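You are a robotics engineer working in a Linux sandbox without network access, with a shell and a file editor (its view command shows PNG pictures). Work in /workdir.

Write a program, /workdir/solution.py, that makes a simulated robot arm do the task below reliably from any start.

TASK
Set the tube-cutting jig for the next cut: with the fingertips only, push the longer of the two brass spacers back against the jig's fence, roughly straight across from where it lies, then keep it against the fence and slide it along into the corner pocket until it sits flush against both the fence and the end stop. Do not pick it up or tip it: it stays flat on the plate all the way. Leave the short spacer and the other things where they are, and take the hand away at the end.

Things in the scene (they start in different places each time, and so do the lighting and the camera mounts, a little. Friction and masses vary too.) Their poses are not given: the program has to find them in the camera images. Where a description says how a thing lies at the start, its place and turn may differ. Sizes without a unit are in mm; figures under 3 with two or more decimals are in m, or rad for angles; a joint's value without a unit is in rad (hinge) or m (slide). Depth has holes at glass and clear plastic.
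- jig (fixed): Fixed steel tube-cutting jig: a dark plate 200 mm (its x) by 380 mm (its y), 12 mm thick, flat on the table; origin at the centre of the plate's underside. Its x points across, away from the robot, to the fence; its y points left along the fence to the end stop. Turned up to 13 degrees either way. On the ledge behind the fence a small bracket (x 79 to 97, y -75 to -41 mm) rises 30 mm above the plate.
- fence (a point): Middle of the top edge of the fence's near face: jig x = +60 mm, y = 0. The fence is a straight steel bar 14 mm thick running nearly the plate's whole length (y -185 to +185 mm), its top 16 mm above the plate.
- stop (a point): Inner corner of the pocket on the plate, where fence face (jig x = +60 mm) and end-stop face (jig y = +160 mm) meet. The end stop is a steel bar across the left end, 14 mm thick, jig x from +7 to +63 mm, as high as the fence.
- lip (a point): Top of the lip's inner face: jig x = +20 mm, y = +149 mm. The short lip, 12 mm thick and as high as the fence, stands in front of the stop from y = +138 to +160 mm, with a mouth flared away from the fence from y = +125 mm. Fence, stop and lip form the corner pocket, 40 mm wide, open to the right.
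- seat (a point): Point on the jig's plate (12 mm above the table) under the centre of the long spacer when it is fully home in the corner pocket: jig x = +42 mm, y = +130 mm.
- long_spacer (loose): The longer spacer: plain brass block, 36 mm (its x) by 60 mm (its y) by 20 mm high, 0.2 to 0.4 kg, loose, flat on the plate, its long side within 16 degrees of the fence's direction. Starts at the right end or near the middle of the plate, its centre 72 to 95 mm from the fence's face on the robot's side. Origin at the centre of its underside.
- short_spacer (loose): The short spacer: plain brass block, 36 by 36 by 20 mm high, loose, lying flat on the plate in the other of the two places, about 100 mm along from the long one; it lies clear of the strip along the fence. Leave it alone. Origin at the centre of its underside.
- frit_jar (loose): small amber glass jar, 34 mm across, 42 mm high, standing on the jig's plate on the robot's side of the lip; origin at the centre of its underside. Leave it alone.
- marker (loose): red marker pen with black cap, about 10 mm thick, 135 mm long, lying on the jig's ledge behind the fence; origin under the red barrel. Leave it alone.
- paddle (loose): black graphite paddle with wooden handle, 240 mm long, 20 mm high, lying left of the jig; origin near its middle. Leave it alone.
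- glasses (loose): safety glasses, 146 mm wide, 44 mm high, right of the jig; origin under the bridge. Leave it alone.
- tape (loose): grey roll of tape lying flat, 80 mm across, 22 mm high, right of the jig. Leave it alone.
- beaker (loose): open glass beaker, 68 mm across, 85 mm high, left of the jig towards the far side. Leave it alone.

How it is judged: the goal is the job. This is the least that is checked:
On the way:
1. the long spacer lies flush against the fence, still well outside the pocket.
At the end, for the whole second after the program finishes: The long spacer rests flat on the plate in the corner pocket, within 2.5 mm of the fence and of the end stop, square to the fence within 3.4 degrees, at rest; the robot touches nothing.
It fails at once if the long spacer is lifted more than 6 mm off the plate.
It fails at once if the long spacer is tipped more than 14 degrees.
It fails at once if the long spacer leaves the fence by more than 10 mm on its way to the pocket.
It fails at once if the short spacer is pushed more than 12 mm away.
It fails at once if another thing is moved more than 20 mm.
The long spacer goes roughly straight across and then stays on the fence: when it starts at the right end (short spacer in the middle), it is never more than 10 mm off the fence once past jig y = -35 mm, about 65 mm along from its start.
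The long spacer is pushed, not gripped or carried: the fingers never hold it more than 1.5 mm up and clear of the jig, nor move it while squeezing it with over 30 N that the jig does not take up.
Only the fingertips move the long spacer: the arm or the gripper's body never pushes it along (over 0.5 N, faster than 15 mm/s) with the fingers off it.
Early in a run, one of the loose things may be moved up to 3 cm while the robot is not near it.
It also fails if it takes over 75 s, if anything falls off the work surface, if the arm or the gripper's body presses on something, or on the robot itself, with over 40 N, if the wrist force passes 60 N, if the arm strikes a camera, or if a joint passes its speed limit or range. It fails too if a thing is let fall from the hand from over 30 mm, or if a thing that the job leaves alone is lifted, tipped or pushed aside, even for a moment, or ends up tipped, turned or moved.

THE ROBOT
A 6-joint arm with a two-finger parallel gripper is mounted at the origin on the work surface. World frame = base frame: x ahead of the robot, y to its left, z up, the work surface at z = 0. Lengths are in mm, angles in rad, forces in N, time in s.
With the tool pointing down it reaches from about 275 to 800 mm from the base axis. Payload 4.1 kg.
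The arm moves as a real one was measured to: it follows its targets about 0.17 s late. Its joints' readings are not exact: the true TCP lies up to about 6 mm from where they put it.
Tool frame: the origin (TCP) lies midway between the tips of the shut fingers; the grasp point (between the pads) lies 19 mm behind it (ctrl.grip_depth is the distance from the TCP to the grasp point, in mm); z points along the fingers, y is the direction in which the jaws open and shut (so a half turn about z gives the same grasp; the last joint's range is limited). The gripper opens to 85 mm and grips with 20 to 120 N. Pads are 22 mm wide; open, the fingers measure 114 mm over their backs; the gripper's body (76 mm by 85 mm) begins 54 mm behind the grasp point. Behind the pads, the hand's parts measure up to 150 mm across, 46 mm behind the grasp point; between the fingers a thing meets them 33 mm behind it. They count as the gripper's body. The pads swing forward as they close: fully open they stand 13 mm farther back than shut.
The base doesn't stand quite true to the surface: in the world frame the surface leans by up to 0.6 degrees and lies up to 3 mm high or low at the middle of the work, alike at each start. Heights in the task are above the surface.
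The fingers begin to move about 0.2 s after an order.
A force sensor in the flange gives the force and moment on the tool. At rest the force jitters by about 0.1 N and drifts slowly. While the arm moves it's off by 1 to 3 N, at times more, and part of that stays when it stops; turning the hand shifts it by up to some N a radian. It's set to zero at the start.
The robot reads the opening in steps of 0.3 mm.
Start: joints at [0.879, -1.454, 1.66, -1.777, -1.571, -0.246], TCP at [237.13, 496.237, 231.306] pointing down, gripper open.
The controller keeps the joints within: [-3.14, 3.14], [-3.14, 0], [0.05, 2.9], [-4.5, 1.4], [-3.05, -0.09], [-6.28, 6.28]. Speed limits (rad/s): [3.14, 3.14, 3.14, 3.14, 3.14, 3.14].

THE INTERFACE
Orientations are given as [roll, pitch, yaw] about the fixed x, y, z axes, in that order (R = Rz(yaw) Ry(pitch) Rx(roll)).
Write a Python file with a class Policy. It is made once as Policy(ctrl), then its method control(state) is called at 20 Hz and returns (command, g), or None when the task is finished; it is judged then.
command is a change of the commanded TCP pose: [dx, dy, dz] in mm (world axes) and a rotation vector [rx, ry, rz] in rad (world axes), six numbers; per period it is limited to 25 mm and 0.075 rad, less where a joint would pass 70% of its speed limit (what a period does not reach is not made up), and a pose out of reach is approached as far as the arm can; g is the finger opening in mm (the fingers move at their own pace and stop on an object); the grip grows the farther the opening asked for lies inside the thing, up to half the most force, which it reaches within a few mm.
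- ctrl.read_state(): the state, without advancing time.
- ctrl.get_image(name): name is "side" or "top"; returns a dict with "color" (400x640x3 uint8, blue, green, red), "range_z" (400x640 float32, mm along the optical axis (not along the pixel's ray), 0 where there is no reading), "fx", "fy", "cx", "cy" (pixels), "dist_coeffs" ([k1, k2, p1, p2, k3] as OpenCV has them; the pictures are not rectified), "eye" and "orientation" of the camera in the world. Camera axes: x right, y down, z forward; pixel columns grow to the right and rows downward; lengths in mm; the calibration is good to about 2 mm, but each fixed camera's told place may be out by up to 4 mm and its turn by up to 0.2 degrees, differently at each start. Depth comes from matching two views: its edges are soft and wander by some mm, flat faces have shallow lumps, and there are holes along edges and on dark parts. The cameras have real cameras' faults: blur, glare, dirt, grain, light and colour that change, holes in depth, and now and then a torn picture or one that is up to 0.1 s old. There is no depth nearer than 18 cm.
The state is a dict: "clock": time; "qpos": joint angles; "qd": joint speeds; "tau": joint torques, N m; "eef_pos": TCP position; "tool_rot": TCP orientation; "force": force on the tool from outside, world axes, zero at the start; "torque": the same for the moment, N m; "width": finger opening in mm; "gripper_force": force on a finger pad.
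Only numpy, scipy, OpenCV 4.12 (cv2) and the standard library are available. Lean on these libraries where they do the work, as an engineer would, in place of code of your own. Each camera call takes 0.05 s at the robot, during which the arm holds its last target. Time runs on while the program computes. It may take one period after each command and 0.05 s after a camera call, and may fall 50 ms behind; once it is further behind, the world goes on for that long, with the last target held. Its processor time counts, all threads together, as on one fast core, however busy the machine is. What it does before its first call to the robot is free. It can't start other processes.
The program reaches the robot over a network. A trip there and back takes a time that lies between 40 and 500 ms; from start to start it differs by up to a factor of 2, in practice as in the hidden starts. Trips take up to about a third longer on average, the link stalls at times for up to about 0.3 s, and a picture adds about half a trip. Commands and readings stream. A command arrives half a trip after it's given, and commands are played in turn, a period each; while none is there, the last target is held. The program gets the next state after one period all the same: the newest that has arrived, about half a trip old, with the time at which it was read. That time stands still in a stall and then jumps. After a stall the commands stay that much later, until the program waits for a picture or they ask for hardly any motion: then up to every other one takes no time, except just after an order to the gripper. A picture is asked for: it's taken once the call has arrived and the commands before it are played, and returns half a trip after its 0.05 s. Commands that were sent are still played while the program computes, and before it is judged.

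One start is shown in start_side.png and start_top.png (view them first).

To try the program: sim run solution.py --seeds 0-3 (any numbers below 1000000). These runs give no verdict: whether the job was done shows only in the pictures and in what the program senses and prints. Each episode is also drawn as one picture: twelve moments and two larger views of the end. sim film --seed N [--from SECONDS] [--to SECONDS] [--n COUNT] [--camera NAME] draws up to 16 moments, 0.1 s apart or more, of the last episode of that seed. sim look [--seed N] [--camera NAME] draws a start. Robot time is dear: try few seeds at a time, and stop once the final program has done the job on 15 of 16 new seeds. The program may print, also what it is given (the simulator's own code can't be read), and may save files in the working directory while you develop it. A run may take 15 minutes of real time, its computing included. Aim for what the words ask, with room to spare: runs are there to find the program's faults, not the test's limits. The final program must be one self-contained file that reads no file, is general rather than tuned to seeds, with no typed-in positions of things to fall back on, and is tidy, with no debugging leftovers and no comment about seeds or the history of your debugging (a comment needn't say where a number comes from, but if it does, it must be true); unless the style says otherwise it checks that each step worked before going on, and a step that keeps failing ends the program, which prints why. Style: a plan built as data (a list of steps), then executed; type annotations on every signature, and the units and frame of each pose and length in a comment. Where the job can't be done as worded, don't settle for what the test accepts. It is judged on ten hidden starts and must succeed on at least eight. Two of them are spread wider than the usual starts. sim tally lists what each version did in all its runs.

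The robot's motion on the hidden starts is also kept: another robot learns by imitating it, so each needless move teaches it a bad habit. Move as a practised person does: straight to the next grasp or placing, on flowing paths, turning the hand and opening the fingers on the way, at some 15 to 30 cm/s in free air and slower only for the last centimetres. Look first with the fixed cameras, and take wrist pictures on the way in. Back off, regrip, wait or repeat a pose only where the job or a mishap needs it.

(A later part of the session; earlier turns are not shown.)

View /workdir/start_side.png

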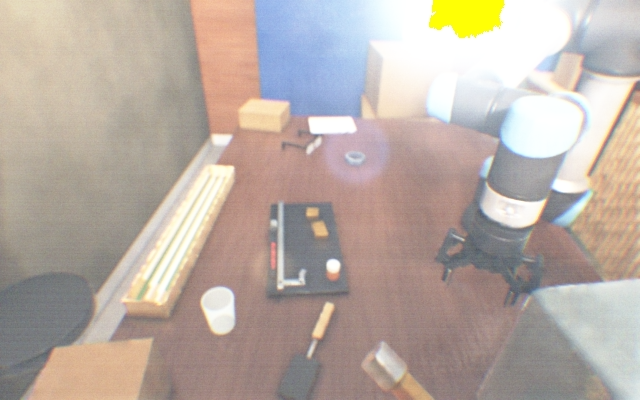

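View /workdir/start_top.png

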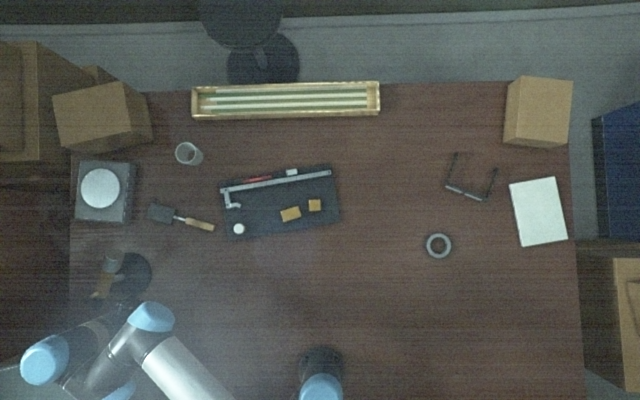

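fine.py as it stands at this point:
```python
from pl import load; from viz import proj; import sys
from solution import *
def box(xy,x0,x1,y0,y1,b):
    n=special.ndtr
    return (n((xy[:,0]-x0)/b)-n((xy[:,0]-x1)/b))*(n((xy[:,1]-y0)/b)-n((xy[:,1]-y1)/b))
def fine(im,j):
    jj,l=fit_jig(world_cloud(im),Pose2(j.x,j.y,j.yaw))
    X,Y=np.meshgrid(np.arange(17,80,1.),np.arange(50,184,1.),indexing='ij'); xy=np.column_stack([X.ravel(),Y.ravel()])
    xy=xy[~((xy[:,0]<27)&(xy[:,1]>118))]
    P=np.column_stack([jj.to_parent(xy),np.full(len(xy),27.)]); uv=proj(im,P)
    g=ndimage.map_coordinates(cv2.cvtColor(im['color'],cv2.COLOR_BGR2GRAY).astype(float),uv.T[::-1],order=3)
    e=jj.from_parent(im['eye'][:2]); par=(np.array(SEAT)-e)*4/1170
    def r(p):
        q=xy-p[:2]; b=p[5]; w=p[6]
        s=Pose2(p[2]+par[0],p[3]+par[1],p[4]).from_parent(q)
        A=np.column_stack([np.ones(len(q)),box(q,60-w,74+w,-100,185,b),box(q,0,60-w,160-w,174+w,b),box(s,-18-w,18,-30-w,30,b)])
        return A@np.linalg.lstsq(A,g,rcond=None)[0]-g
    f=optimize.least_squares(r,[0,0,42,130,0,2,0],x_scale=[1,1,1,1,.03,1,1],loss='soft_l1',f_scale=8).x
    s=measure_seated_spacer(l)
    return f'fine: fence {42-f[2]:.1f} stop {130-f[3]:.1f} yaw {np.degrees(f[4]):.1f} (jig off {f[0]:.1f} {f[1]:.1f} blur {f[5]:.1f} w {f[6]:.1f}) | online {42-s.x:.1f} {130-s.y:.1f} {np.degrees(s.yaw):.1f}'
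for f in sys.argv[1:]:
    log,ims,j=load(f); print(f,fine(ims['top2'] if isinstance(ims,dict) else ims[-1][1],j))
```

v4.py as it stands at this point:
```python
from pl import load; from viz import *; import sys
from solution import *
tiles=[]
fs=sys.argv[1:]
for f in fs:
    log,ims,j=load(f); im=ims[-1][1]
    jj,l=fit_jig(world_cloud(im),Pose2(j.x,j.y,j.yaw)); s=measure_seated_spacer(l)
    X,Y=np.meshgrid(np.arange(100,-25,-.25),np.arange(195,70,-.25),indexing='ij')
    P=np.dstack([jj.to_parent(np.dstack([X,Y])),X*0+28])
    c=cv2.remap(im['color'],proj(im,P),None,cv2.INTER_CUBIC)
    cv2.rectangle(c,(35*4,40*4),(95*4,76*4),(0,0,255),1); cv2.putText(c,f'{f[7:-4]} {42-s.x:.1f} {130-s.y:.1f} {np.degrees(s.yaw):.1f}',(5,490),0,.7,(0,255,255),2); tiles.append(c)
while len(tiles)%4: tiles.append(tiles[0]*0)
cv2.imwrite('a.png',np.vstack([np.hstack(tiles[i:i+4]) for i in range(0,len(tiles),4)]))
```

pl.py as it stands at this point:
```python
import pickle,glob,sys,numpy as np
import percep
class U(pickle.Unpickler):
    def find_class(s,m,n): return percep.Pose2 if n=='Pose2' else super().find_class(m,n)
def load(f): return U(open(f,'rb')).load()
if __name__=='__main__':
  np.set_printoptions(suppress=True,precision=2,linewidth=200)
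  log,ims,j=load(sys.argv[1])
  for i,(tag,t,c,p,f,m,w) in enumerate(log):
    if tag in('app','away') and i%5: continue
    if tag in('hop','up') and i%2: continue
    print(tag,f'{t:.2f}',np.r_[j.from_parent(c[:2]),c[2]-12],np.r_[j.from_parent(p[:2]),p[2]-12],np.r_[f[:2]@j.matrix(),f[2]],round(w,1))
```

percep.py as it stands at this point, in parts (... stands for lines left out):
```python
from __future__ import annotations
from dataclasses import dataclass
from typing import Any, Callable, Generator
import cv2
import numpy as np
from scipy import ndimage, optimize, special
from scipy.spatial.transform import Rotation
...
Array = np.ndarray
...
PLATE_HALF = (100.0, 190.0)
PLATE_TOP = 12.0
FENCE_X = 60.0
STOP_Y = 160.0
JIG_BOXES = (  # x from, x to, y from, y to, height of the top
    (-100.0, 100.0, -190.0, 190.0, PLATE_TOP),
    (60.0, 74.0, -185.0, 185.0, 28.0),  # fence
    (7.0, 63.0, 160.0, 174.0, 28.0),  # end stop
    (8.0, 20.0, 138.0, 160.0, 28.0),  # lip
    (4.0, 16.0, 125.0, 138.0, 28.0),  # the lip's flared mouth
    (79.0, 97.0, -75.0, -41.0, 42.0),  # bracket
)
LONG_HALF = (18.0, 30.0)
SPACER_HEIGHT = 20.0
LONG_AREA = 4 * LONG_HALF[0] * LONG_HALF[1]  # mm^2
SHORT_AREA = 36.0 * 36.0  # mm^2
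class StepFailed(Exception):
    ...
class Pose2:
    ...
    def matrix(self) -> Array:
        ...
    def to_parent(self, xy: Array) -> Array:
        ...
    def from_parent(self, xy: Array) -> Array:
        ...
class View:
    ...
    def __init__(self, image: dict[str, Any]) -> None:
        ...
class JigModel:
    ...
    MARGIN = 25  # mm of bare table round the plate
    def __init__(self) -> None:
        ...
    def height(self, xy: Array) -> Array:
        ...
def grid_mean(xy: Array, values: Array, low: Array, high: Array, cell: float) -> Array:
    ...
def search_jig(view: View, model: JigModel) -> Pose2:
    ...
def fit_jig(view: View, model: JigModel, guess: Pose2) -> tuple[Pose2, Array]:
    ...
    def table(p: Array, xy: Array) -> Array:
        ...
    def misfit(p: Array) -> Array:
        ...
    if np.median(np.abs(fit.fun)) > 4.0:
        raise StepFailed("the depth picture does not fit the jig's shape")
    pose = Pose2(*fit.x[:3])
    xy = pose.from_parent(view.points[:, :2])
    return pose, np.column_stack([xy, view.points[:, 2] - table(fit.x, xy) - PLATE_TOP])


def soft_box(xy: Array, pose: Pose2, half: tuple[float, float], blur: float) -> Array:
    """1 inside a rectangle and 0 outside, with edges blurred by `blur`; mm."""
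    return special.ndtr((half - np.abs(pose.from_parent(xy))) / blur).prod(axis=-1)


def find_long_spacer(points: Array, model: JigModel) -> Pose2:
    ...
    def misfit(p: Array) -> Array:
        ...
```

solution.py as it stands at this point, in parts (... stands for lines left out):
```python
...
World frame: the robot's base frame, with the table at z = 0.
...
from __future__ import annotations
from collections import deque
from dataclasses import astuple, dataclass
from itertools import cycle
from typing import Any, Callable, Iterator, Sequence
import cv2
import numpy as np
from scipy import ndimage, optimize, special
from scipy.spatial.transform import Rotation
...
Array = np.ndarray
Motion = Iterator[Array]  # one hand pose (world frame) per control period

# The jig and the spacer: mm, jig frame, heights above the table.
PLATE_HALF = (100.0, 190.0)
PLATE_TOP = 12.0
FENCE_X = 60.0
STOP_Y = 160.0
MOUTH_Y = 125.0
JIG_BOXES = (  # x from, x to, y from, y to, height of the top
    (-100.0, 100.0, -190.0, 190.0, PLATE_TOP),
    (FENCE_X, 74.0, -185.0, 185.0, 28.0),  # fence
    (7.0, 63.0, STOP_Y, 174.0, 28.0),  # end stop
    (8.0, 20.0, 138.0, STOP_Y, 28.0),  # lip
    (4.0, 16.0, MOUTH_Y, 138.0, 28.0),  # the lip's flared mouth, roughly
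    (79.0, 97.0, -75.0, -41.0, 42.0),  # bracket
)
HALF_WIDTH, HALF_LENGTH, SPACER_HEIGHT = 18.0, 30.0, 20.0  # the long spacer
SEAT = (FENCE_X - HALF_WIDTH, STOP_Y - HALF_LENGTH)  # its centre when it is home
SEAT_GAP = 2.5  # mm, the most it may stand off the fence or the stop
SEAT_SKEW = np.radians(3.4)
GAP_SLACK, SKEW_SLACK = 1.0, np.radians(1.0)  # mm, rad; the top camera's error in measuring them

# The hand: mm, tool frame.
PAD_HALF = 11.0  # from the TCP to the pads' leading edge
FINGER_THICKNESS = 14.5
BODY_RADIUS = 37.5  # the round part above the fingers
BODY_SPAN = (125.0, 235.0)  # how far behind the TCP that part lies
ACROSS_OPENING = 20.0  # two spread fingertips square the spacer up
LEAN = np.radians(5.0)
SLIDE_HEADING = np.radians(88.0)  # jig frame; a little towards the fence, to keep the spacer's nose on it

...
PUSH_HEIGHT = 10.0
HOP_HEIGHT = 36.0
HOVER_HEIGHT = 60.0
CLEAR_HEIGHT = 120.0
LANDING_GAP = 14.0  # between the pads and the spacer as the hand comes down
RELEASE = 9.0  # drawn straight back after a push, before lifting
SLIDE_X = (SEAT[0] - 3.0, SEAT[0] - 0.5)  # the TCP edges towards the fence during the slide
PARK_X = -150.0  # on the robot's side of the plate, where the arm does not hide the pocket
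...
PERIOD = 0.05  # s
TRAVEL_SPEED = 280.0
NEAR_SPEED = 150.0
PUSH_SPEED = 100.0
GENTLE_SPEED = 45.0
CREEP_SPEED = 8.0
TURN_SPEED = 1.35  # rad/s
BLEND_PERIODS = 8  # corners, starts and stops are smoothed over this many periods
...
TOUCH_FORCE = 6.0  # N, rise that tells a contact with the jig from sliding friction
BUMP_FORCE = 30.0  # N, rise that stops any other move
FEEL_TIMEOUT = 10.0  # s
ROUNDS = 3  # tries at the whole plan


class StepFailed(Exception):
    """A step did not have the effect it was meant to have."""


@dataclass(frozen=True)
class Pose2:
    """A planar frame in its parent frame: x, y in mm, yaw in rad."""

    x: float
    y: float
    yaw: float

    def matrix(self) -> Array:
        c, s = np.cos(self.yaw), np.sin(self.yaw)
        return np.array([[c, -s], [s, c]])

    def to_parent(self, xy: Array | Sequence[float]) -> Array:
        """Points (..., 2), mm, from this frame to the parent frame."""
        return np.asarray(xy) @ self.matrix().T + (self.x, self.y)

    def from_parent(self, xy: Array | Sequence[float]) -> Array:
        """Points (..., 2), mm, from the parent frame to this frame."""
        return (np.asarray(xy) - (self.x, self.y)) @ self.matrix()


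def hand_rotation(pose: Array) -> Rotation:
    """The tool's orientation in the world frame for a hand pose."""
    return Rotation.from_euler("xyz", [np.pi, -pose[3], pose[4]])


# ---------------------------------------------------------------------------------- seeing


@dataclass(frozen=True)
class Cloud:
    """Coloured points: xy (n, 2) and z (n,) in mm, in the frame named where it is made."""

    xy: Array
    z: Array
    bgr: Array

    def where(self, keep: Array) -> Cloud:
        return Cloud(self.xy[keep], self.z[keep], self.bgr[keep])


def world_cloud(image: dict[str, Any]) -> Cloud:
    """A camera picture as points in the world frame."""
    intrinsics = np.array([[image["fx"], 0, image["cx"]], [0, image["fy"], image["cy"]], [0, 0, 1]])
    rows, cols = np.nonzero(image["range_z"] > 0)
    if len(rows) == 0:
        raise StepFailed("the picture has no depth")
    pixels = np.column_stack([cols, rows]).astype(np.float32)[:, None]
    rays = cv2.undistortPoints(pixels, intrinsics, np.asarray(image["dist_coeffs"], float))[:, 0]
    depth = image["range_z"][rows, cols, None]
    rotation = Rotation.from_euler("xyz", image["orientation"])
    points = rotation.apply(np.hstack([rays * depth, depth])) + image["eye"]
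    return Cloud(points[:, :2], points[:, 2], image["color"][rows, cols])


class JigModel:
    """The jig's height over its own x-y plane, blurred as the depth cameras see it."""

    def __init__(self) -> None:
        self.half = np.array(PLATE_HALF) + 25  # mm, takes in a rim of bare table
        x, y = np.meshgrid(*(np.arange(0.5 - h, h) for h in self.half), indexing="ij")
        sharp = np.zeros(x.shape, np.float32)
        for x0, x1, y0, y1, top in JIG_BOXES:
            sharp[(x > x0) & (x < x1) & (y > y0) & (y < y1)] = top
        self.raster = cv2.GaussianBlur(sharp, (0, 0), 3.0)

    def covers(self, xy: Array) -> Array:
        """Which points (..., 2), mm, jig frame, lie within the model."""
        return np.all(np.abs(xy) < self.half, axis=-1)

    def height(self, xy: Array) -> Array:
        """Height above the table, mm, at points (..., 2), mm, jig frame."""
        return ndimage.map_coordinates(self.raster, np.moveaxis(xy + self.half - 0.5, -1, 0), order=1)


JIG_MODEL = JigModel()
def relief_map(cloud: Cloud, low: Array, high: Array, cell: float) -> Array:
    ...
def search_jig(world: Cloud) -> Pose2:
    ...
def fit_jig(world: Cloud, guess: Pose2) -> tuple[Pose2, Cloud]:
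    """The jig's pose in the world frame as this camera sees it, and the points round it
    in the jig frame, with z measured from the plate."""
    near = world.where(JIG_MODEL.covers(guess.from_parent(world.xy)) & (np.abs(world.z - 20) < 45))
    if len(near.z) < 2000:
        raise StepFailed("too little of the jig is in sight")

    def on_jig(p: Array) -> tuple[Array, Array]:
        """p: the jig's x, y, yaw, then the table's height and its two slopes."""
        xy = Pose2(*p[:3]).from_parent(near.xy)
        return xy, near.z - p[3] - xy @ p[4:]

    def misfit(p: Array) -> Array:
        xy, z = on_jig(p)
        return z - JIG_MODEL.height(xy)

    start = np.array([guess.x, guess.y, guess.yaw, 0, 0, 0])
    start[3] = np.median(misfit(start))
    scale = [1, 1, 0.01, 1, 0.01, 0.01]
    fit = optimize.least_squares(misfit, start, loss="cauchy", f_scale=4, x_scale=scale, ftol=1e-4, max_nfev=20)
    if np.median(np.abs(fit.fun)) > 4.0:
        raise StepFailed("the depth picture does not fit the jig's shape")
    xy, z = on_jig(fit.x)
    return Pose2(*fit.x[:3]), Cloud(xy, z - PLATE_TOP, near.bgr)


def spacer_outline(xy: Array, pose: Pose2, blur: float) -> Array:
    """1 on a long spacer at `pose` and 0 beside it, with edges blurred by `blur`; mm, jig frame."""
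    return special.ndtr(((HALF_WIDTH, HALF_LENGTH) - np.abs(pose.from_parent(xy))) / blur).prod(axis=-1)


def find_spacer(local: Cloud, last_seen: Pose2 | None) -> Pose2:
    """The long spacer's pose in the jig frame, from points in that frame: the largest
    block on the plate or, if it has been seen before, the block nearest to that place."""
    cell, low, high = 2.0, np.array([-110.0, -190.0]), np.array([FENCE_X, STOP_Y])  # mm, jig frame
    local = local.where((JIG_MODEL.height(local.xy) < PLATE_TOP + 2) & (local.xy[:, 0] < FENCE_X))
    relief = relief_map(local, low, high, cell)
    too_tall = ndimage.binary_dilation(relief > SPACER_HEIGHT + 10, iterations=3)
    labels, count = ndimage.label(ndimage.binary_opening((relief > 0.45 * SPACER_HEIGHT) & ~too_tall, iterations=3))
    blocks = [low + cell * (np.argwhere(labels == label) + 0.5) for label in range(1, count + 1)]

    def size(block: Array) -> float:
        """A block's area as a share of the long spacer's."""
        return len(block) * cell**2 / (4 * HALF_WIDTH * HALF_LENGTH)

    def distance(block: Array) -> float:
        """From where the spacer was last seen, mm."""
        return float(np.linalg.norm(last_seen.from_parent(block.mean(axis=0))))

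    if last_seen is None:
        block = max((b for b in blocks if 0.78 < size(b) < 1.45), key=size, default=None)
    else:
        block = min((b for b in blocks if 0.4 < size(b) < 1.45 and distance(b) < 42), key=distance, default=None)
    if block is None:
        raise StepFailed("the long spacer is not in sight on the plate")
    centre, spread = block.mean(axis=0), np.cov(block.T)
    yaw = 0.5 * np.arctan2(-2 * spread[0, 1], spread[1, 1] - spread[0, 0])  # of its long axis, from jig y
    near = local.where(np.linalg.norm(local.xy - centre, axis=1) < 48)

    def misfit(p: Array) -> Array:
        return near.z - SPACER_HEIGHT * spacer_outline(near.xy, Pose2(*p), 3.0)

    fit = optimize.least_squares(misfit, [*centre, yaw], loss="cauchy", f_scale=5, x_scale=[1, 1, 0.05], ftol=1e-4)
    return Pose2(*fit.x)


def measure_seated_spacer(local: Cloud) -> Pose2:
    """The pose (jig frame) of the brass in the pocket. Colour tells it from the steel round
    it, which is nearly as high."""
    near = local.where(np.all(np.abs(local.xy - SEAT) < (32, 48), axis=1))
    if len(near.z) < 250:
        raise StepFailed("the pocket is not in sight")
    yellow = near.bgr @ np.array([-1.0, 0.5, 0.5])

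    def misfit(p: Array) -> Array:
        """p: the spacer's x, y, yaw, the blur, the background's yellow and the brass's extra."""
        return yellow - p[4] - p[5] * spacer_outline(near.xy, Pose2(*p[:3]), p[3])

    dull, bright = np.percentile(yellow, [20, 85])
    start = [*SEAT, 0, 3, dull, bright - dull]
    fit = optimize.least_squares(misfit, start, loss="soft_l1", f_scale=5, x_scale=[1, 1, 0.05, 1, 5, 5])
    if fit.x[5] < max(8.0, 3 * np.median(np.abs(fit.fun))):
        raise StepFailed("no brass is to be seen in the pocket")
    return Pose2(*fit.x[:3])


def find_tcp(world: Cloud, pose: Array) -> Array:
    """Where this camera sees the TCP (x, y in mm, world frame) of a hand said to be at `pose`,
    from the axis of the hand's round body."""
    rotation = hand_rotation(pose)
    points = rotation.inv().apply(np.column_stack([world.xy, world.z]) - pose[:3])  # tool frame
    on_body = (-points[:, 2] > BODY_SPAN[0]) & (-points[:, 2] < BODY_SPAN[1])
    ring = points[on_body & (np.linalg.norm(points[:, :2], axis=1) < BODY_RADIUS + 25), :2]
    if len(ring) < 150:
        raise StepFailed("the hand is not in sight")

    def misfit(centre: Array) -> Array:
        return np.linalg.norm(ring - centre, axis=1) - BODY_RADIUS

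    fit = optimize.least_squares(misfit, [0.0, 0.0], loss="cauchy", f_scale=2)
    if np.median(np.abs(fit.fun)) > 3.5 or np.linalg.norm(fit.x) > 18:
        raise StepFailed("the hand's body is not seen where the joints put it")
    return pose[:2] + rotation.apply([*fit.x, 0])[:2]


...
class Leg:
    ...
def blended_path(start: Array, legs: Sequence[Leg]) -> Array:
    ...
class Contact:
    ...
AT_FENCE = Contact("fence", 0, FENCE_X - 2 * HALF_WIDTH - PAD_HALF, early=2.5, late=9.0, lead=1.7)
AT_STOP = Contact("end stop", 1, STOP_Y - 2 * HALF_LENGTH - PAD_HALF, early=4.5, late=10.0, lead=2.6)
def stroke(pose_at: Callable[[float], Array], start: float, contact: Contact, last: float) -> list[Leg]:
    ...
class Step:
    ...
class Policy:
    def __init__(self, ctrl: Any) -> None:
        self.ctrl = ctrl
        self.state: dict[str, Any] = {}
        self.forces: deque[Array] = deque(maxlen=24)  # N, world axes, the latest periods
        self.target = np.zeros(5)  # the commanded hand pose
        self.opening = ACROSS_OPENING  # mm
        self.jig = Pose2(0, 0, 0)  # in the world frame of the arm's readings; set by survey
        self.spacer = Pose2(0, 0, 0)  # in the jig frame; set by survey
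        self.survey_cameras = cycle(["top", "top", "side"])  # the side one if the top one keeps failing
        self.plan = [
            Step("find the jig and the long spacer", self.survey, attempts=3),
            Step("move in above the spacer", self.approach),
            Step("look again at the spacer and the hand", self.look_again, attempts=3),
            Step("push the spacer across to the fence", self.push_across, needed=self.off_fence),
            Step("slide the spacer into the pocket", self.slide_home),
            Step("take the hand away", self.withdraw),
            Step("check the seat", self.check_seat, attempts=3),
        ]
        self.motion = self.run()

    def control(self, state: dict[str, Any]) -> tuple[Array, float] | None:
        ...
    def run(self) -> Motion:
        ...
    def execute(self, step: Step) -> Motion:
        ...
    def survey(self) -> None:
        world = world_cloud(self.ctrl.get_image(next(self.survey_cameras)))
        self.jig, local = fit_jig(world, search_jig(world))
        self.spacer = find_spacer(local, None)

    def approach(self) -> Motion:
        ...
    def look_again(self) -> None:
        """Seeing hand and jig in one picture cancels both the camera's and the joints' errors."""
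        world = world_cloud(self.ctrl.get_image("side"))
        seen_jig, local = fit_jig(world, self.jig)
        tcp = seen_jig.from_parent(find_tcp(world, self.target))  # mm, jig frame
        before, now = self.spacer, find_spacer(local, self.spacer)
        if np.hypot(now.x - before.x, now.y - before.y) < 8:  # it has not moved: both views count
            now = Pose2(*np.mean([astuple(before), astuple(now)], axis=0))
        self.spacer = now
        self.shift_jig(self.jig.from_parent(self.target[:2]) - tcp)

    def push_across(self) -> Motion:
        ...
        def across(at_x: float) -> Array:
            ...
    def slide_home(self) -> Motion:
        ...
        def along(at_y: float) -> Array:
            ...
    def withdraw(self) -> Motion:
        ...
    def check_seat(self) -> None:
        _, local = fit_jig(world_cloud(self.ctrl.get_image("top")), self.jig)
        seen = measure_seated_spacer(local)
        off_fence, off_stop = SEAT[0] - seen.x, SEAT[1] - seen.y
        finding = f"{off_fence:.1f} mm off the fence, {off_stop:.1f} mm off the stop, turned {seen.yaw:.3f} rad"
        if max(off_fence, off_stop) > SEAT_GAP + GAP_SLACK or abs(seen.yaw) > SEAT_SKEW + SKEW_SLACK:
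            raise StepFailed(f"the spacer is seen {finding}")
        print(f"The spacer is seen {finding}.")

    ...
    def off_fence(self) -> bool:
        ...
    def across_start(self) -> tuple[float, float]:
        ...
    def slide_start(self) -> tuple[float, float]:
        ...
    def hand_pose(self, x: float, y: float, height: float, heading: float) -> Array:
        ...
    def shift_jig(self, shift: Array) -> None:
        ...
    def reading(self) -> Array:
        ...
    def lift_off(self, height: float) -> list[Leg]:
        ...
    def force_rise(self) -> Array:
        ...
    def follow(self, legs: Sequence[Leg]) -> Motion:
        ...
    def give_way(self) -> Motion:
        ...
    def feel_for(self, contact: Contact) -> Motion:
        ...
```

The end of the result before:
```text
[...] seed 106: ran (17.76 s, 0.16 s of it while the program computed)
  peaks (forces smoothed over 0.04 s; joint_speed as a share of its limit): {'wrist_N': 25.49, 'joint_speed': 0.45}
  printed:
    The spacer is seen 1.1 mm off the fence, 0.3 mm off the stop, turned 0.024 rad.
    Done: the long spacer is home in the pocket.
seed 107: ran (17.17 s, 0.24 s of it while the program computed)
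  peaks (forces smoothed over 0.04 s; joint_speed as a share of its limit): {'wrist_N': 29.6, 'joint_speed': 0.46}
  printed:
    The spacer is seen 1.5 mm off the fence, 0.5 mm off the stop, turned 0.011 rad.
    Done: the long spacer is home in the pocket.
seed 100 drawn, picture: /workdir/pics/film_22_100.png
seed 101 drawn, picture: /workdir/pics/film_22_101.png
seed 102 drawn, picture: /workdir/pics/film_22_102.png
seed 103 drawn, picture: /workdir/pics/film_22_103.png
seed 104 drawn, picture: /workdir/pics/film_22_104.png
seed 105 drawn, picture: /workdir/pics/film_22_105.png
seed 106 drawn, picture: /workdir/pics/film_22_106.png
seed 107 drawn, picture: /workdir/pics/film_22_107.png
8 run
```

```bash
cd /workdir; cat solution.py dev_tail.py | sed 's/^ROUNDS = 3/ROUNDS = 1/' > dev.py; sim run dev.py --seeds 103,105; F=$(ls -t data/r_* | head -2); python3 fine.py $F; python3 v4.py $F; python3 -c "
import cv2,numpy as np
a=cv2.imread('a.png')[:,:1000]
t=[cv2.imread(f'pics/film_22_{s}.png')[675:,:600] for s in (103,105)]
cv2.imwrite('a.png',np.vstack([np.pad(a,((0,0),(0,200),(0,0))),np.hstack(t)]))"
```

View /workdir/a.png

```text
seed 103: ran (17.32 s, 0.13 s of it while the program computed)
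  peaks (forces smoothed over 0.04 s; joint_speed as a share of its limit): {'wrist_N': 27.14, 'joint_speed': 0.45}
  printed:
      0.0 survey [ 4.749e+02  8.510e+01  9.000e+00 -1.610e+01 -1.344e+02 -1.000e-01]
      3.2 look_again [ 474.8   76.     9.   -16.4 -134.5    0.7]
      7.1 fence: contact err 1.5 after 1.8s
      13.8 end stop: contact err 0.1 after 1.4s
    The spacer is seen 0.6 mm off the fence, -0.0 mm off the stop, turned 0.057 rad.
    Done: the long spacer is home in the pocket.
seed 105: ran (17.41 s, 0.2 s of it while the program computed)
  peaks (forces smoothed over 0.04 s; joint_speed as a share of its limit): {'wrist_N': 27.94, 'joint_speed': 0.47}
  printed:
      0.0 survey [520.2 194.7  -0.  -49.   19.7  11. ]
      2.4 look_again [515.2 185.9  -0.  -51.   20.4  10.5]
      6.9 fence: contact err 1.8 after 2.0s
      13.0 end stop: contact err 2.5 after 2.2s
    Could not check the seat: the spacer is seen 3.6 mm off the fence, 5.1 mm off the stop, turned 0.103 rad.
    Could not check the seat: the spacer is seen 3.2 mm off the fence, 5.2 mm off the stop, turned 0.092 rad.
    Could not check the seat: the spacer is seen 3.7 mm off the fence, 4.9 mm off the stop, turned 0.100 rad.
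    Giving up after 1 tries: the spacer is seen 3.7 mm off the fence, 4.9 mm off the stop, turned 0.100 rad.
seed 103 drawn, picture: /workdir/pics/film_24_103.png
seed 105 drawn, picture: /workdir/pics/film_24_105.png
2 run
data/r_520_195.pkl fine: fence 1.6 stop 2.4 yaw 0.2 (jig off -0.4 1.3 blur 1.3 w 1.3) | online 3.7 4.9 5.7
data/r_475_85.pkl fine: fence 0.6 stop 1.2 yaw 0.5 (jig off -0.4 -0.3 blur 1.6 w 0.4) | online 0.6 -0.0 3.3
```

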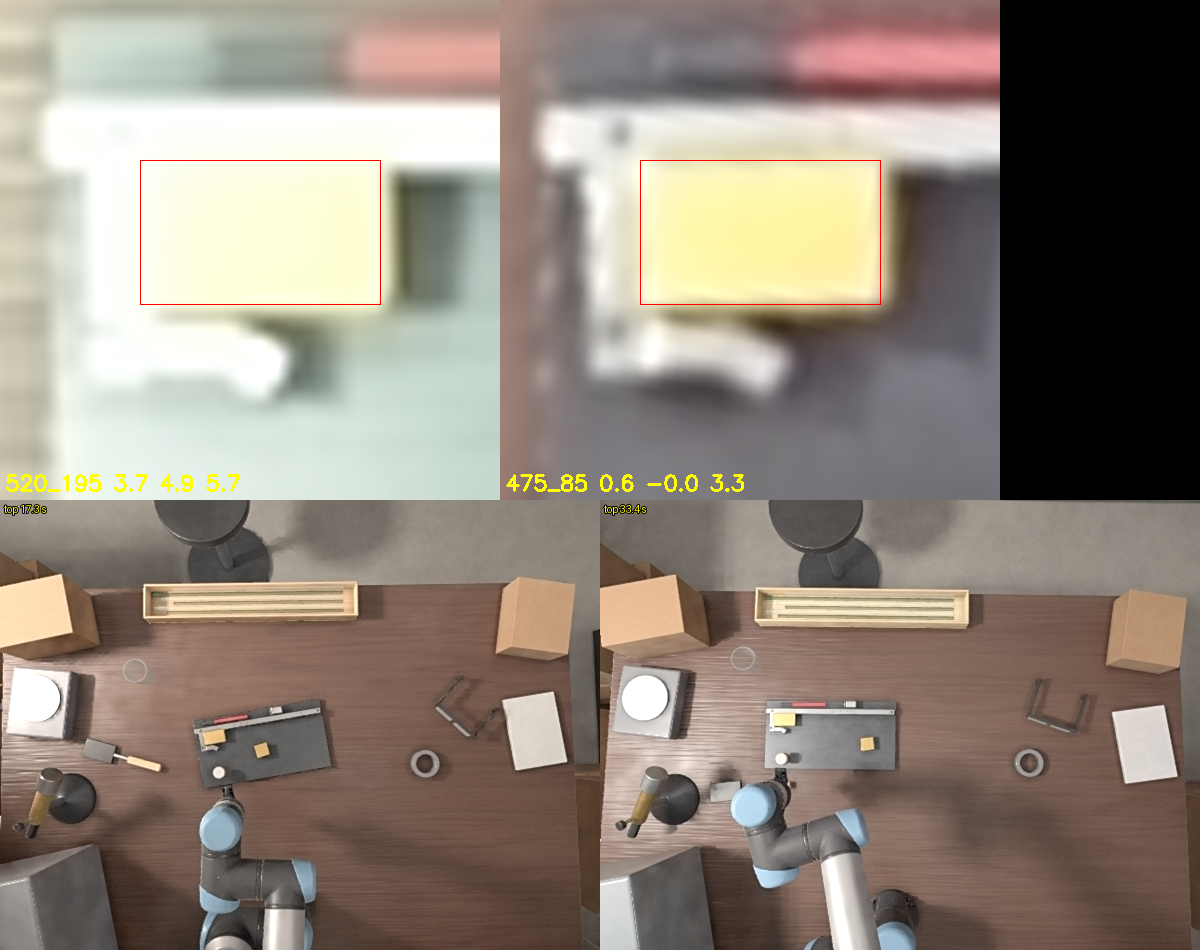

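```bash
cd /workdir; python3 - <<'E'
s=open('solution.py').read()
def rep(a,b):
    global s
    assert s.count(a)==1,a
    s=s.replace(a,b)
def between(a,b,new):
    global s
    i=s.index(a); j=s.index(b,i); s=s[:i]+new+s[j:]
between('@dataclass(frozen=True)\nclass Cloud',"class JigModel",'''@dataclass(frozen=True)
class Cloud:
    """Points: xy (n, 2) and z (n,) in mm, in the frame named where they are made."""

    xy: Array
    z: Array

    def where(self, keep: Array) -> Cloud:
        return Cloud(self.xy[keep], self.z[keep])


class Picture:
    """One picture of a fixed camera, with its calibration."""

    def __init__(self, image: dict[str, Any]) -> None:
        self.image = image
        self.eye = np.asarray(image["eye"], float)  # mm, world frame
        self.rotation = Rotation.from_euler("xyz", image["orientation"])
        self.lens = np.asarray(image["dist_coeffs"], float)
        self.intrinsics = np.array([[image["fx"], 0, image["cx"]], [0, image["fy"], image["cy"]], [0, 0, 1]])

    def cloud(self) -> Cloud:
        """The depth as points in the world frame."""
        rows, cols = np.nonzero(self.image["range_z"] > 0)
        if len(rows) == 0:
            raise StepFailed("the picture has no depth")
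        pixels = np.column_stack([cols, rows]).astype(np.float32)[:, None]
        rays = cv2.undistortPoints(pixels, self.intrinsics, self.lens)[:, 0]
        depth = self.image["range_z"][rows, cols, None]
        points = self.rotation.apply(np.hstack([rays * depth, depth])) + self.eye
        return Cloud(points[:, :2], points[:, 2])

    def brightness(self, xy: Array, z: float) -> Array:
        """Grey values at points (n, 2) on the level z; mm, world frame."""
        points = self.rotation.inv().apply(np.column_stack([xy, np.full(len(xy), z)]) - self.eye)
        pixels = cv2.projectPoints(points, np.zeros(3), np.zeros(3), self.intrinsics, self.lens)[0]
        grey = cv2.cvtColor(self.image["color"], cv2.COLOR_BGR2GRAY).astype(np.float32)
        return cv2.remap(grey, pixels.astype(np.float32), None, cv2.INTER_CUBIC).ravel()


''')
rep("Cloud(xy, z - PLATE_TOP, near.bgr)","Cloud(xy, z - PLATE_TOP)")
between("def spacer_outline","def find_spacer",'''def soft_box(xy: Array, half: Array | Sequence[float], blur: float) -> Array:
    """1 for points (n, 2) in a rectangle about the origin and 0 outside, with blurred edges; mm."""
    return (special.ndtr((half - xy) / blur) - special.ndtr((-xy - half) / blur)).prod(axis=-1)


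''')
rep("spacer_outline(near.xy, Pose2(*p), 3.0)","soft_box(Pose2(*p).from_parent(near.xy), (HALF_WIDTH, HALF_LENGTH), 3.0)")
between("def measure_seated_spacer","def find_tcp",'''def measure_in_pocket(picture: Picture, jig: Pose2, rough: Pose2) -> Pose2:
    """The spacer's pose (jig frame) to about a millimetre, from the edges that it, the fence
    and the stop show against the dark plate. `jig` is in the world frame, `rough` in the jig's."""
    xy = np.mgrid[17:80:1.5, 50:184:1.5].reshape(2, -1).T  # mm, jig frame
    xy = xy[(xy[:, 0] > 27) | (xy[:, 1] < MOUTH_Y - 7)]  # leaves the lip out
    grey = picture.brightness(jig.to_parent(xy), STEEL_TOP)
    proud = PLATE_TOP + SPACER_HEIGHT - STEEL_TOP
    parallax = (SEAT - jig.from_parent(picture.eye[:2])) * proud / (picture.eye[2] - STEEL_TOP)

    def shapes(p: Array) -> Array:
        """p: the spacer's x, y, yaw, the jig's shift in x and y, the blur, and how far
        bright parts bleed over their edges."""
        at, blur, bleed = xy - p[3:5], p[5], p[6]
        steel = np.maximum(*(
            soft_box(at - ((x0 + x1) / 2, (y0 + y1) / 2), np.array([x1 - x0, y1 - y0]) / 2 + bleed, blur)
            for x0, x1, y0, y1, _ in (FENCE, END_STOP)
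        ))
        brass = soft_box(Pose2(*p[:3]).from_parent(at - parallax), np.array([HALF_WIDTH, HALF_LENGTH]) + bleed, blur)
        return np.column_stack([np.ones(len(xy)), steel, np.minimum(brass, 1 - steel)])

    def misfit(p: Array) -> Array:
        layers = shapes(p)
        return layers @ np.linalg.lstsq(layers, grey, rcond=None)[0] - grey

    start = [rough.x, rough.y, 0, 0, 0, 2, 0]
    fit = optimize.least_squares(misfit, start, loss="soft_l1", f_scale=8, x_scale=[1, 1, 0.03, 1, 1, 1, 1], ftol=1e-4)
    return Pose2(*fit.x[:3])


''')
between("JIG_BOXES = (","HALF_WIDTH, HALF_LENGTH, SP",'''STEEL_TOP = 28.0  # of the fence, the stop and the lip
# Boxes: x from, x to, y from, y to, height of the top.
FENCE = (FENCE_X, 74.0, -185.0, 185.0, STEEL_TOP)
END_STOP = (7.0, 63.0, STOP_Y, 174.0, STEEL_TOP)
JIG_BOXES = (
    (-100.0, 100.0, -190.0, 190.0, PLATE_TOP),
    FENCE,
    END_STOP,
    (8.0, 20.0, 138.0, STOP_Y, STEEL_TOP),  # lip
    (4.0, 16.0, MOUTH_Y, 138.0, STEEL_TOP),  # the lip's flared mouth, roughly
    (79.0, 97.0, -75.0, -41.0, 42.0),  # bracket
)
''')
rep("world_cloud(self.ctrl.get_image(next(self.survey_cameras)))","Picture(self.ctrl.get_image(next(self.survey_cameras))).cloud()")
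rep('world_cloud(self.ctrl.get_image("side"))','Picture(self.ctrl.get_image("side")).cloud()')
between('        _, local = fit_jig(world_cloud',"        off_fence, off_stop",'''        picture = Picture(self.ctrl.get_image("top"))
        jig, local = fit_jig(picture.cloud(), self.jig)
        seen = measure_in_pocket(picture, jig, find_spacer(local, Pose2(*SEAT, 0)))
''')
between("GAP_SLACK, SKEW_SLACK =","\n\n# The hand","GAP_SLACK = 0.5  # mm, allowed for the top camera's error in measuring those gaps")
rep("SEAT_SKEW + SKEW_SLACK","SEAT_SKEW")
rep('Step("check the seat"','Step("confirm the seat"')
open('solution.py','w').write(s)
E
cat > t3.py <<'E'
from solution import *
from pl import load
import glob,time,sys
for f in sys.argv[1:]:
    log,ims,j=load(f); 
    for im in ([ims['top2']] if isinstance(ims,dict) else [i[1] for i in ims[1:] if i[0]=='top']):
      try:
        t=time.process_time();p=Picture(im);jj,l=fit_jig(p.cloud(),Pose2(j.x,j.y,j.yaw)); r=find_spacer(l,Pose2(*SEAT,0)); s=measure_in_pocket(p,jj,r)
        print(f,np.round([42-r.x,130-r.y,np.degrees(r.yaw)],1),np.round([42-s.x,130-s.y,np.degrees(s.yaw)],1),round(time.process_time()-t,2))
      except StepFailed as e: print(f,e)
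E
OMP_NUM_THREADS=1 python3 t3.py data/e_* data/r_*
```

```text
data/e_533_-8.pkl [-2.3  0.2  0.8] [ 0.5  0.1 -0.3] 0.17
data/e_645_72.pkl [ 0.9 -0.3  2.2] [-0.3 -1.   2. ] 0.1
data/r_475_85.pkl [ 1.  -1.2  4.6] [-0.2  1.5  0.6] 0.14
data/r_503_42.pkl the long spacer is not in sight on the plate
data/r_503_42.pkl [-0.1  2.6 -5.2] [ 1.6 -0.4  4.1] 0.14
data/r_516_-74.pkl [-0.8 -2.2  1.8] [-1.   0.9 -0.4] 0.11
data/r_520_195.pkl [ 0.6 -1.6 -0.2] [ 0.2  2.6 -0.2] 0.12
data/r_520_195.pkl [ 1.7 -1.4 -3. ] [ 0.2  2.5 -0.3] 0.12
data/r_520_195.pkl [ 0.4 -1.9 -0.7] [ 0.4  2.5 -0.1] 0.13
data/r_552_-80.pkl [ 1.3 -2.5  1.1] [1.  0.4 3.5] 0.11
data/r_573_137.pkl the long spacer is not in sight on the plate
data/r_573_137.pkl [-0.  -0.5  1.6] [ 0.8  0.8 -0.4] 0.11
data/r_583_4.pkl [-1.4  0.1  3.6] [-0.5  1.8  0.5] 0.14
data/r_586_53.pkl [-0.6  1.8  0.9] [0.2 1.  0.2] 0.11
```

```bash
cd /workdir; python3 - <<'E'
s=open('solution.py').read()
i=s.index("        steel = np.maximum(*(");j=s.index("    def misfit",i)
s=s[:i]+'''        fence = soft_box(at - (FENCE_X + BAR_HALF, 0), (BAR_HALF + bleed, FENCE[3]), blur)
        stop = soft_box(at - (0, STOP_Y + BAR_HALF), (FENCE_X - bleed, BAR_HALF + bleed), blur)
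        brass = soft_box(Pose2(*p[:3]).from_parent(at - parallax + bleed), (HALF_WIDTH, HALF_LENGTH), blur)
        return np.column_stack([np.ones(len(xy)), fence, stop, brass])

'''+s[j:]
s=s.replace("FENCE[3]","PLATE_HALF[1] - 5").replace("""FENCE = (FENCE_X, 74.0, -185.0, 185.0, STEEL_TOP)
END_STOP = (7.0, 63.0, STOP_Y, 174.0, STEEL_TOP)
""","").replace("""    FENCE,
    END_STOP,
""","""    (FENCE_X, FENCE_X + 2 * BAR_HALF, -FENCE_HALF_LENGTH, FENCE_HALF_LENGTH, STEEL_TOP),  # fence
    (7.0, 63.0, STOP_Y, STOP_Y + 2 * BAR_HALF, STEEL_TOP),  # end stop
""").replace("PLATE_HALF[1] - 5","FENCE_HALF_LENGTH").replace("# Boxes: x from, x to, y from, y to, height of the top.\nJIG_BOXES = (","BAR_HALF = 7.0  # half the thickness of the fence and of the stop\nFENCE_HALF_LENGTH = 185.0\nJIG_BOXES = (  # x from, x to, y from, y to, height of the top")
s=s.replace("half: Array | Sequence[float], blur","half: tuple[float, float], blur")
open('solution.py','w').write(s)
E
OMP_NUM_THREADS=1 python3 t3.py data/e_* data/r_*
```

```text
data/e_533_-8.pkl [-2.3  0.2  0.8] [ 1.   0.6 -0.3] 0.12
data/e_645_72.pkl [ 0.9 -0.3  2.2] [0.8 0.7 1.2] 0.09
data/r_475_85.pkl [ 1.  -1.2  4.6] [0.3 0.9 0.5] 0.11
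data/r_503_42.pkl the long spacer is not in sight on the plate
data/r_503_42.pkl [-0.1  2.6 -5.2] [1.  0.8 1. ] 0.12
data/r_516_-74.pkl [-0.8 -2.2  1.8] [0.2 0.4 0.3] 0.14
data/r_520_195.pkl [ 0.6 -1.6 -0.2] [ 0.4  1.2 -0. ] 0.12
data/r_520_195.pkl [ 1.7 -1.4 -3. ] [ 0.4  1.2 -0. ] 0.12
data/r_520_195.pkl [ 0.4 -1.9 -0.7] [ 0.4  1.2 -0. ] 0.12
data/r_552_-80.pkl [ 1.3 -2.5  1.1] [1.1 0.8 0.5] 0.13
data/r_573_137.pkl the long spacer is not in sight on the plate
data/r_573_137.pkl [-0.  -0.5  1.6] [ 0.8  1.1 -0.3] 0.1
data/r_583_4.pkl [-1.4  0.1  3.6] [0.7 1.  0.5] 0.13
data/r_586_53.pkl [-0.6  1.8  0.9] [ 0.9  0.8 -0.5] 0.11
```

```bash
cd /workdir; cat > inj_tail.py <<'E'

_Q=Policy
class Policy(_Q):
    k=0
    def feel_for(s,c):
        if c.axis==1 and s.k==0:
            s.k=1; return
        yield from super().feel_for(c)
E
cat solution.py dev_tail.py inj_tail.py > inj.py; sim run inj.py --seeds 105; sim run solution.py --seeds 200-207 | grep -v drawn
```

```text
seed 105: ran (22.81 s, 0.6 s of it while the program computed)
  peaks (forces smoothed over 0.04 s; joint_speed as a share of its limit): {'wrist_N': 27.97, 'joint_speed': 0.47}
  printed:
      0.0 survey [520.2 194.7  -0.  -49.   19.7  11. ]
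      2.4 look_again [515.2 185.9  -0.  -51.   20.4  10.5]
      6.9 fence: contact err 1.8 after 2.0s
    Could not confirm the seat: the spacer is seen 0.4 mm off the fence, 5.8 mm off the stop, turned 0.001 rad.
    Could not confirm the seat: the spacer is seen 0.4 mm off the fence, 5.8 mm off the stop, turned 0.001 rad.
    Could not confirm the seat: the spacer is seen 0.4 mm off the fence, 5.8 mm off the stop, turned 0.001 rad.
      12.5 survey [ 5.205e+02  1.951e+02 -1.000e-01  4.060e+01  1.251e+02  1.000e+00]
      16.0 look_again [ 5.138e+02  1.881e+02 -1.000e-01  4.180e+01  1.255e+02  2.100e+00]
      19.1 end stop: contact err 0.3 after 1.6s
    The spacer is seen 0.4 mm off the fence, 1.2 mm off the stop, turned -0.000 rad.
    Done: the long spacer is home in the pocket.
seed 105 drawn, picture: /workdir/pics/film_25_105.png
1 run
seed 200: ran (16.47 s, 0.23 s of it while the program computed)
  peaks (forces smoothed over 0.04 s; joint_speed as a share of its limit): {'wrist_N': 29.75, 'joint_speed': 0.47}
  printed:
    The spacer is seen 0.4 mm off the fence, 0.8 mm off the stop, turned 0.001 rad.
    Done: the long spacer is home in the pocket.
seed 201: ran (18.4 s, 0.23 s of it while the program computed)
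  peaks (forces smoothed over 0.04 s; joint_speed as a share of its limit): {'wrist_N': 25.01, 'joint_speed': 0.44}
  printed:
    The spacer is seen 0.7 mm off the fence, 0.7 mm off the stop, turned 0.003 rad.
    Done: the long spacer is home in the pocket.
seed 202: ran (16.25 s, 0.23 s of it while the program computed)
  peaks (forces smoothed over 0.04 s; joint_speed as a share of its limit): {'wrist_N': 28.99, 'joint_speed': 0.44}
  printed:
    The spacer is seen 0.9 mm off the fence, 0.9 mm off the stop, turned 0.021 rad.
    Done: the long spacer is home in the pocket.
seed 203: ran (16.5 s, 0.24 s of it while the program computed)
  peaks (forces smoothed over 0.04 s; joint_speed as a share of its limit): {'wrist_N': 29.96, 'joint_speed': 0.46}
  printed:
    The spacer is seen 0.5 mm off the fence, 0.8 mm off the stop, turned 0.008 rad.
    Done: the long spacer is home in the pocket.
seed 204: ran (17.04 s, 0.21 s of it while the program computed)
  peaks (forces smoothed over 0.04 s; joint_speed as a share of its limit): {'wrist_N': 28.05, 'joint_speed': 0.46}
  printed:
    The spacer is seen 0.9 mm off the fence, 1.0 mm off the stop, turned -0.001 rad.
    Done: the long spacer is home in the pocket.
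seed 205: ran (17.3 s, 0.19 s of it while the program computed)
  peaks (forces smoothed over 0.04 s; joint_speed as a share of its limit): {'wrist_N': 30.24, 'joint_speed': 0.46}
  printed:
    The spacer is seen 0.8 mm off the fence, 1.1 mm off the stop, turned 0.006 rad.
    Done: the long spacer is home in the pocket.
seed 206: ran (15.59 s, 0.17 s of it while the program computed)
  peaks (forces smoothed over 0.04 s; joint_speed as a share of its limit): {'wrist_N': 26.92, 'joint_speed': 0.46}
  printed:
    The spacer is seen 0.8 mm off the fence, 0.5 mm off the stop, turned 0.006 rad.
    Done: the long spacer is home in the pocket.
seed 207: ran (16.67 s, 0.19 s of it while the program computed)
  peaks (forces smoothed over 0.04 s; joint_speed as a share of its limit): {'wrist_N': 29.27, 'joint_speed': 0.47}
  printed:
    The spacer is seen 0.7 mm off the fence, 0.9 mm off the stop, turned -0.001 rad.
    Done: the long spacer is home in the pocket.
8 run
```

```bash
cd /workdir; sim run solution.py --seeds 208-215 | grep -v drawn; for s in $(seq 200 215); do sim film --seed $s --n 2 --camera top; done > films.txt; head -2 films.txt; python3 -c "
import cv2
print(cv2.imread(open('films.txt').readline().split()[-1]).shape)"
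```

```text
seed 208: ran (15.42 s, 0.23 s of it while the program computed)
  peaks (forces smoothed over 0.04 s; joint_speed as a share of its limit): {'wrist_N': 27.64, 'joint_speed': 0.46}
  printed:
    The spacer is seen 0.5 mm off the fence, 0.6 mm off the stop, turned 0.010 rad.
    Done: the long spacer is home in the pocket.
seed 209: ran (16.57 s, 0.22 s of it while the program computed)
  peaks (forces smoothed over 0.04 s; joint_speed as a share of its limit): {'wrist_N': 26.18, 'joint_speed': 0.47}
  printed:
    The spacer is seen 0.4 mm off the fence, 0.7 mm off the stop, turned 0.021 rad.
    Done: the long spacer is home in the pocket.
seed 210: ran (15.82 s, 0.26 s of it while the program computed)
  peaks (forces smoothed over 0.04 s; joint_speed as a share of its limit): {'wrist_N': 29.59, 'joint_speed': 0.46}
  printed:
    The spacer is seen 0.9 mm off the fence, 1.0 mm off the stop, turned 0.020 rad.
    Done: the long spacer is home in the pocket.
seed 211: ran (17.69 s, 0.23 s of it while the program computed)
  peaks (forces smoothed over 0.04 s; joint_speed as a share of its limit): {'wrist_N': 27.51, 'joint_speed': 0.45}
  printed:
    The spacer is seen 1.3 mm off the fence, 0.9 mm off the stop, turned 0.013 rad.
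    Done: the long spacer is home in the pocket.
seed 212: ran (15.47 s, 0.22 s of it while the program computed)
  peaks (forces smoothed over 0.04 s; joint_speed as a share of its limit): {'wrist_N': 24.28, 'joint_speed': 0.45}
  printed:
    The spacer is seen 0.6 mm off the fence, 0.9 mm off the stop, turned 0.008 rad.
    Done: the long spacer is home in the pocket.
seed 213: ran (16.89 s, 0.19 s of it while the program computed)
  peaks (forces smoothed over 0.04 s; joint_speed as a share of its limit): {'wrist_N': 27.76, 'joint_speed': 0.46}
  printed:
    The spacer is seen 0.5 mm off the fence, 0.8 mm off the stop, turned 0.006 rad.
    Done: the long spacer is home in the pocket.
seed 214: ran (15.18 s, 0.22 s of it while the program computed)
  peaks (forces smoothed over 0.04 s; joint_speed as a share of its limit): {'wrist_N': 24.89, 'joint_speed': 0.45}
  printed:
    The spacer is seen 0.6 mm off the fence, 0.7 mm off the stop, turned 0.004 rad.
    Done: the long spacer is home in the pocket.
seed 215: ran (17.18 s, 0.2 s of it while the program computed)
  peaks (forces smoothed over 0.04 s; joint_speed as a share of its limit): {'wrist_N': 23.79, 'joint_speed': 0.44}
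  printed:
    The spacer is seen 0.8 mm off the fence, 0.9 mm off the stop, turned 0.007 rad.
    Done: the long spacer is home in the pocket.
8 run
picture: /workdir/pics/part_1_200.png
picture: /workdir/pics/part_2_201.png
(450, 1200, 3)
```

```bash
cd /workdir; python3 -c "
import cv2,numpy as np
T=[]
for l in open('films.txt'):
    f=l.split()[-1];a=cv2.imread(f);A,B=a[130:320,70:520],a[130:320,670:1120]
    g=lambda k:cv2.cvtColor(k,cv2.COLOR_BGR2GRAY)
    t=np.dstack([g(B),g(B),g(A)]).copy();cv2.putText(t,f[-7:-4],(3,15),0,.5,(0,255,255),1);T.append(t)
cv2.imwrite('a.png',np.vstack([np.hstack(T[i:i+4]) for i in range(0,16,4)]))"; sim tally; awk 'length>120' solution.py; grep -n "FINGER_THICK\|STEEL_TOP =\|bgr" solution.py
```

View /workdir/a.png

```text
version 1, grab.py: 6 runs, on seeds 0-5; peak wrist force 0 N, highest fall 0 mm, largest shift of a thing to be left alone 0 mm
version 2, explore.py: 2 runs, on seeds 0-1; peak wrist force 46 N, highest fall 0 mm, largest shift of a thing to be left alone 0 mm
version 3, dev.py: 4 runs, on seeds 2-5; peak wrist force 24 N, highest fall 0 mm, largest shift of a thing to be left alone 0 mm
version 4, inj.py: 2 runs, on seeds 6-7; peak wrist force 31 N, highest fall 0 mm, largest shift of a thing to be left alone 0 mm
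version 5, solution.py: 8 runs, on seeds 100-107; peak wrist force 32 N, highest fall 0 mm, largest shift of a thing to be left alone 0 mm
version 6, dev.py: 2 runs, on seeds 103,105; peak wrist force 28 N, highest fall 0 mm, largest shift of a thing to be left alone 0 mm
version 7, inj.py: 1 runs, on seeds 105; peak wrist force 28 N, highest fall 0 mm, largest shift of a thing to be left alone 0 mm
version 8, solution.py as it stands: 16 runs, on seeds 200-215; peak wrist force 30 N, highest fall 0 mm, largest shift of a thing to be left alone 0 mm
37:STEEL_TOP = 28.0  # of the fence, the stop and the lip
56:FINGER_THICKNESS = 14.5
538:        skew = min((ACROSS_OPENING / 2 + FINGER_THICKNESS) * abs(np.tan(self.spacer.yaw)), HALF_LENGTH)
```

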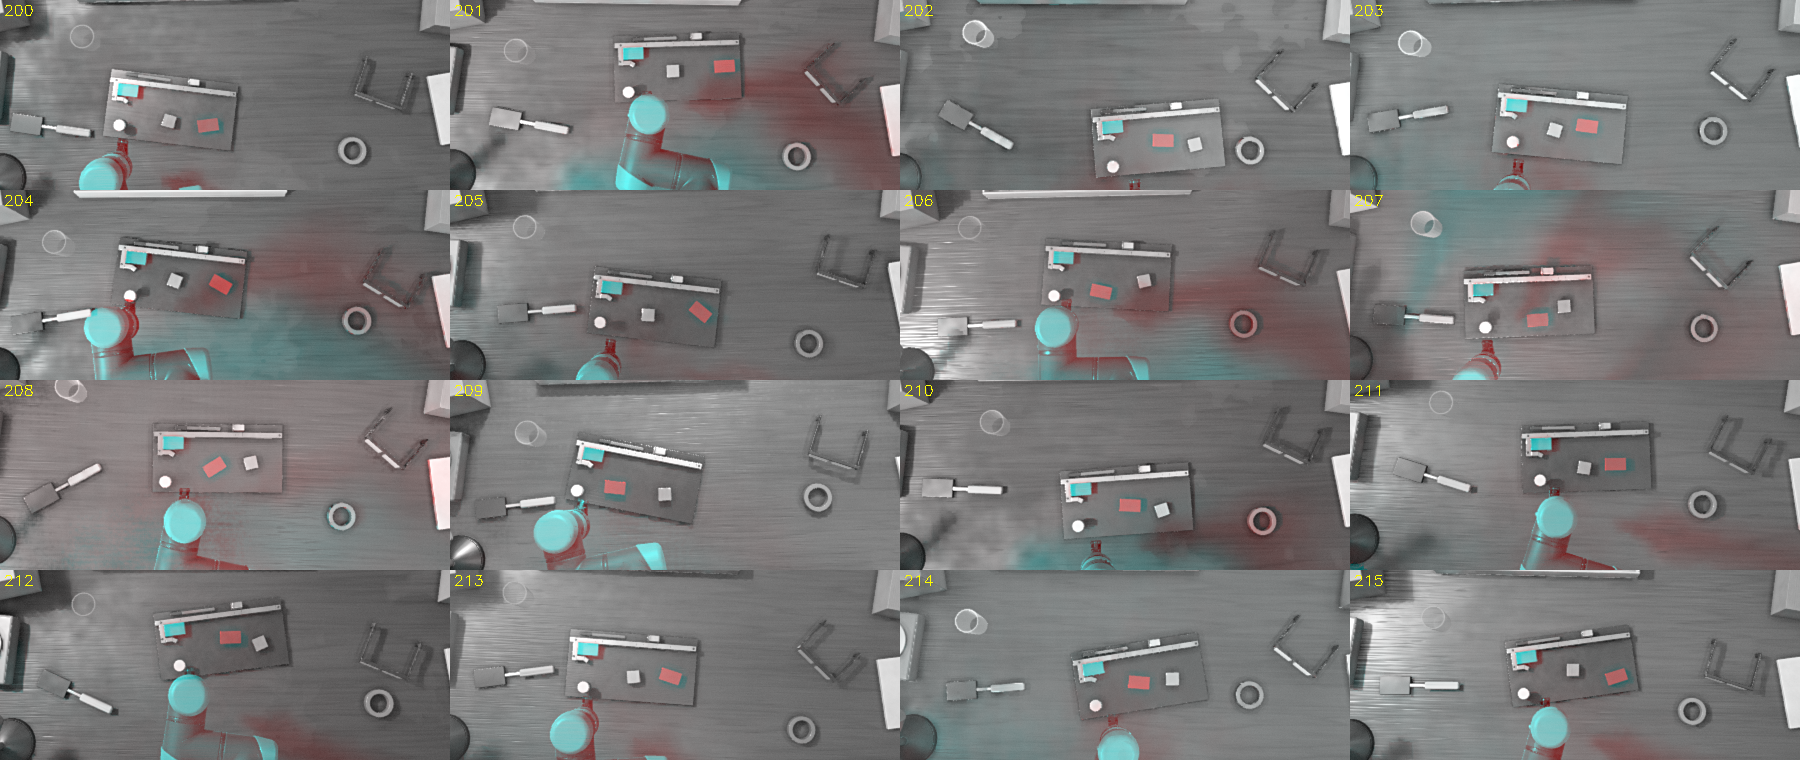

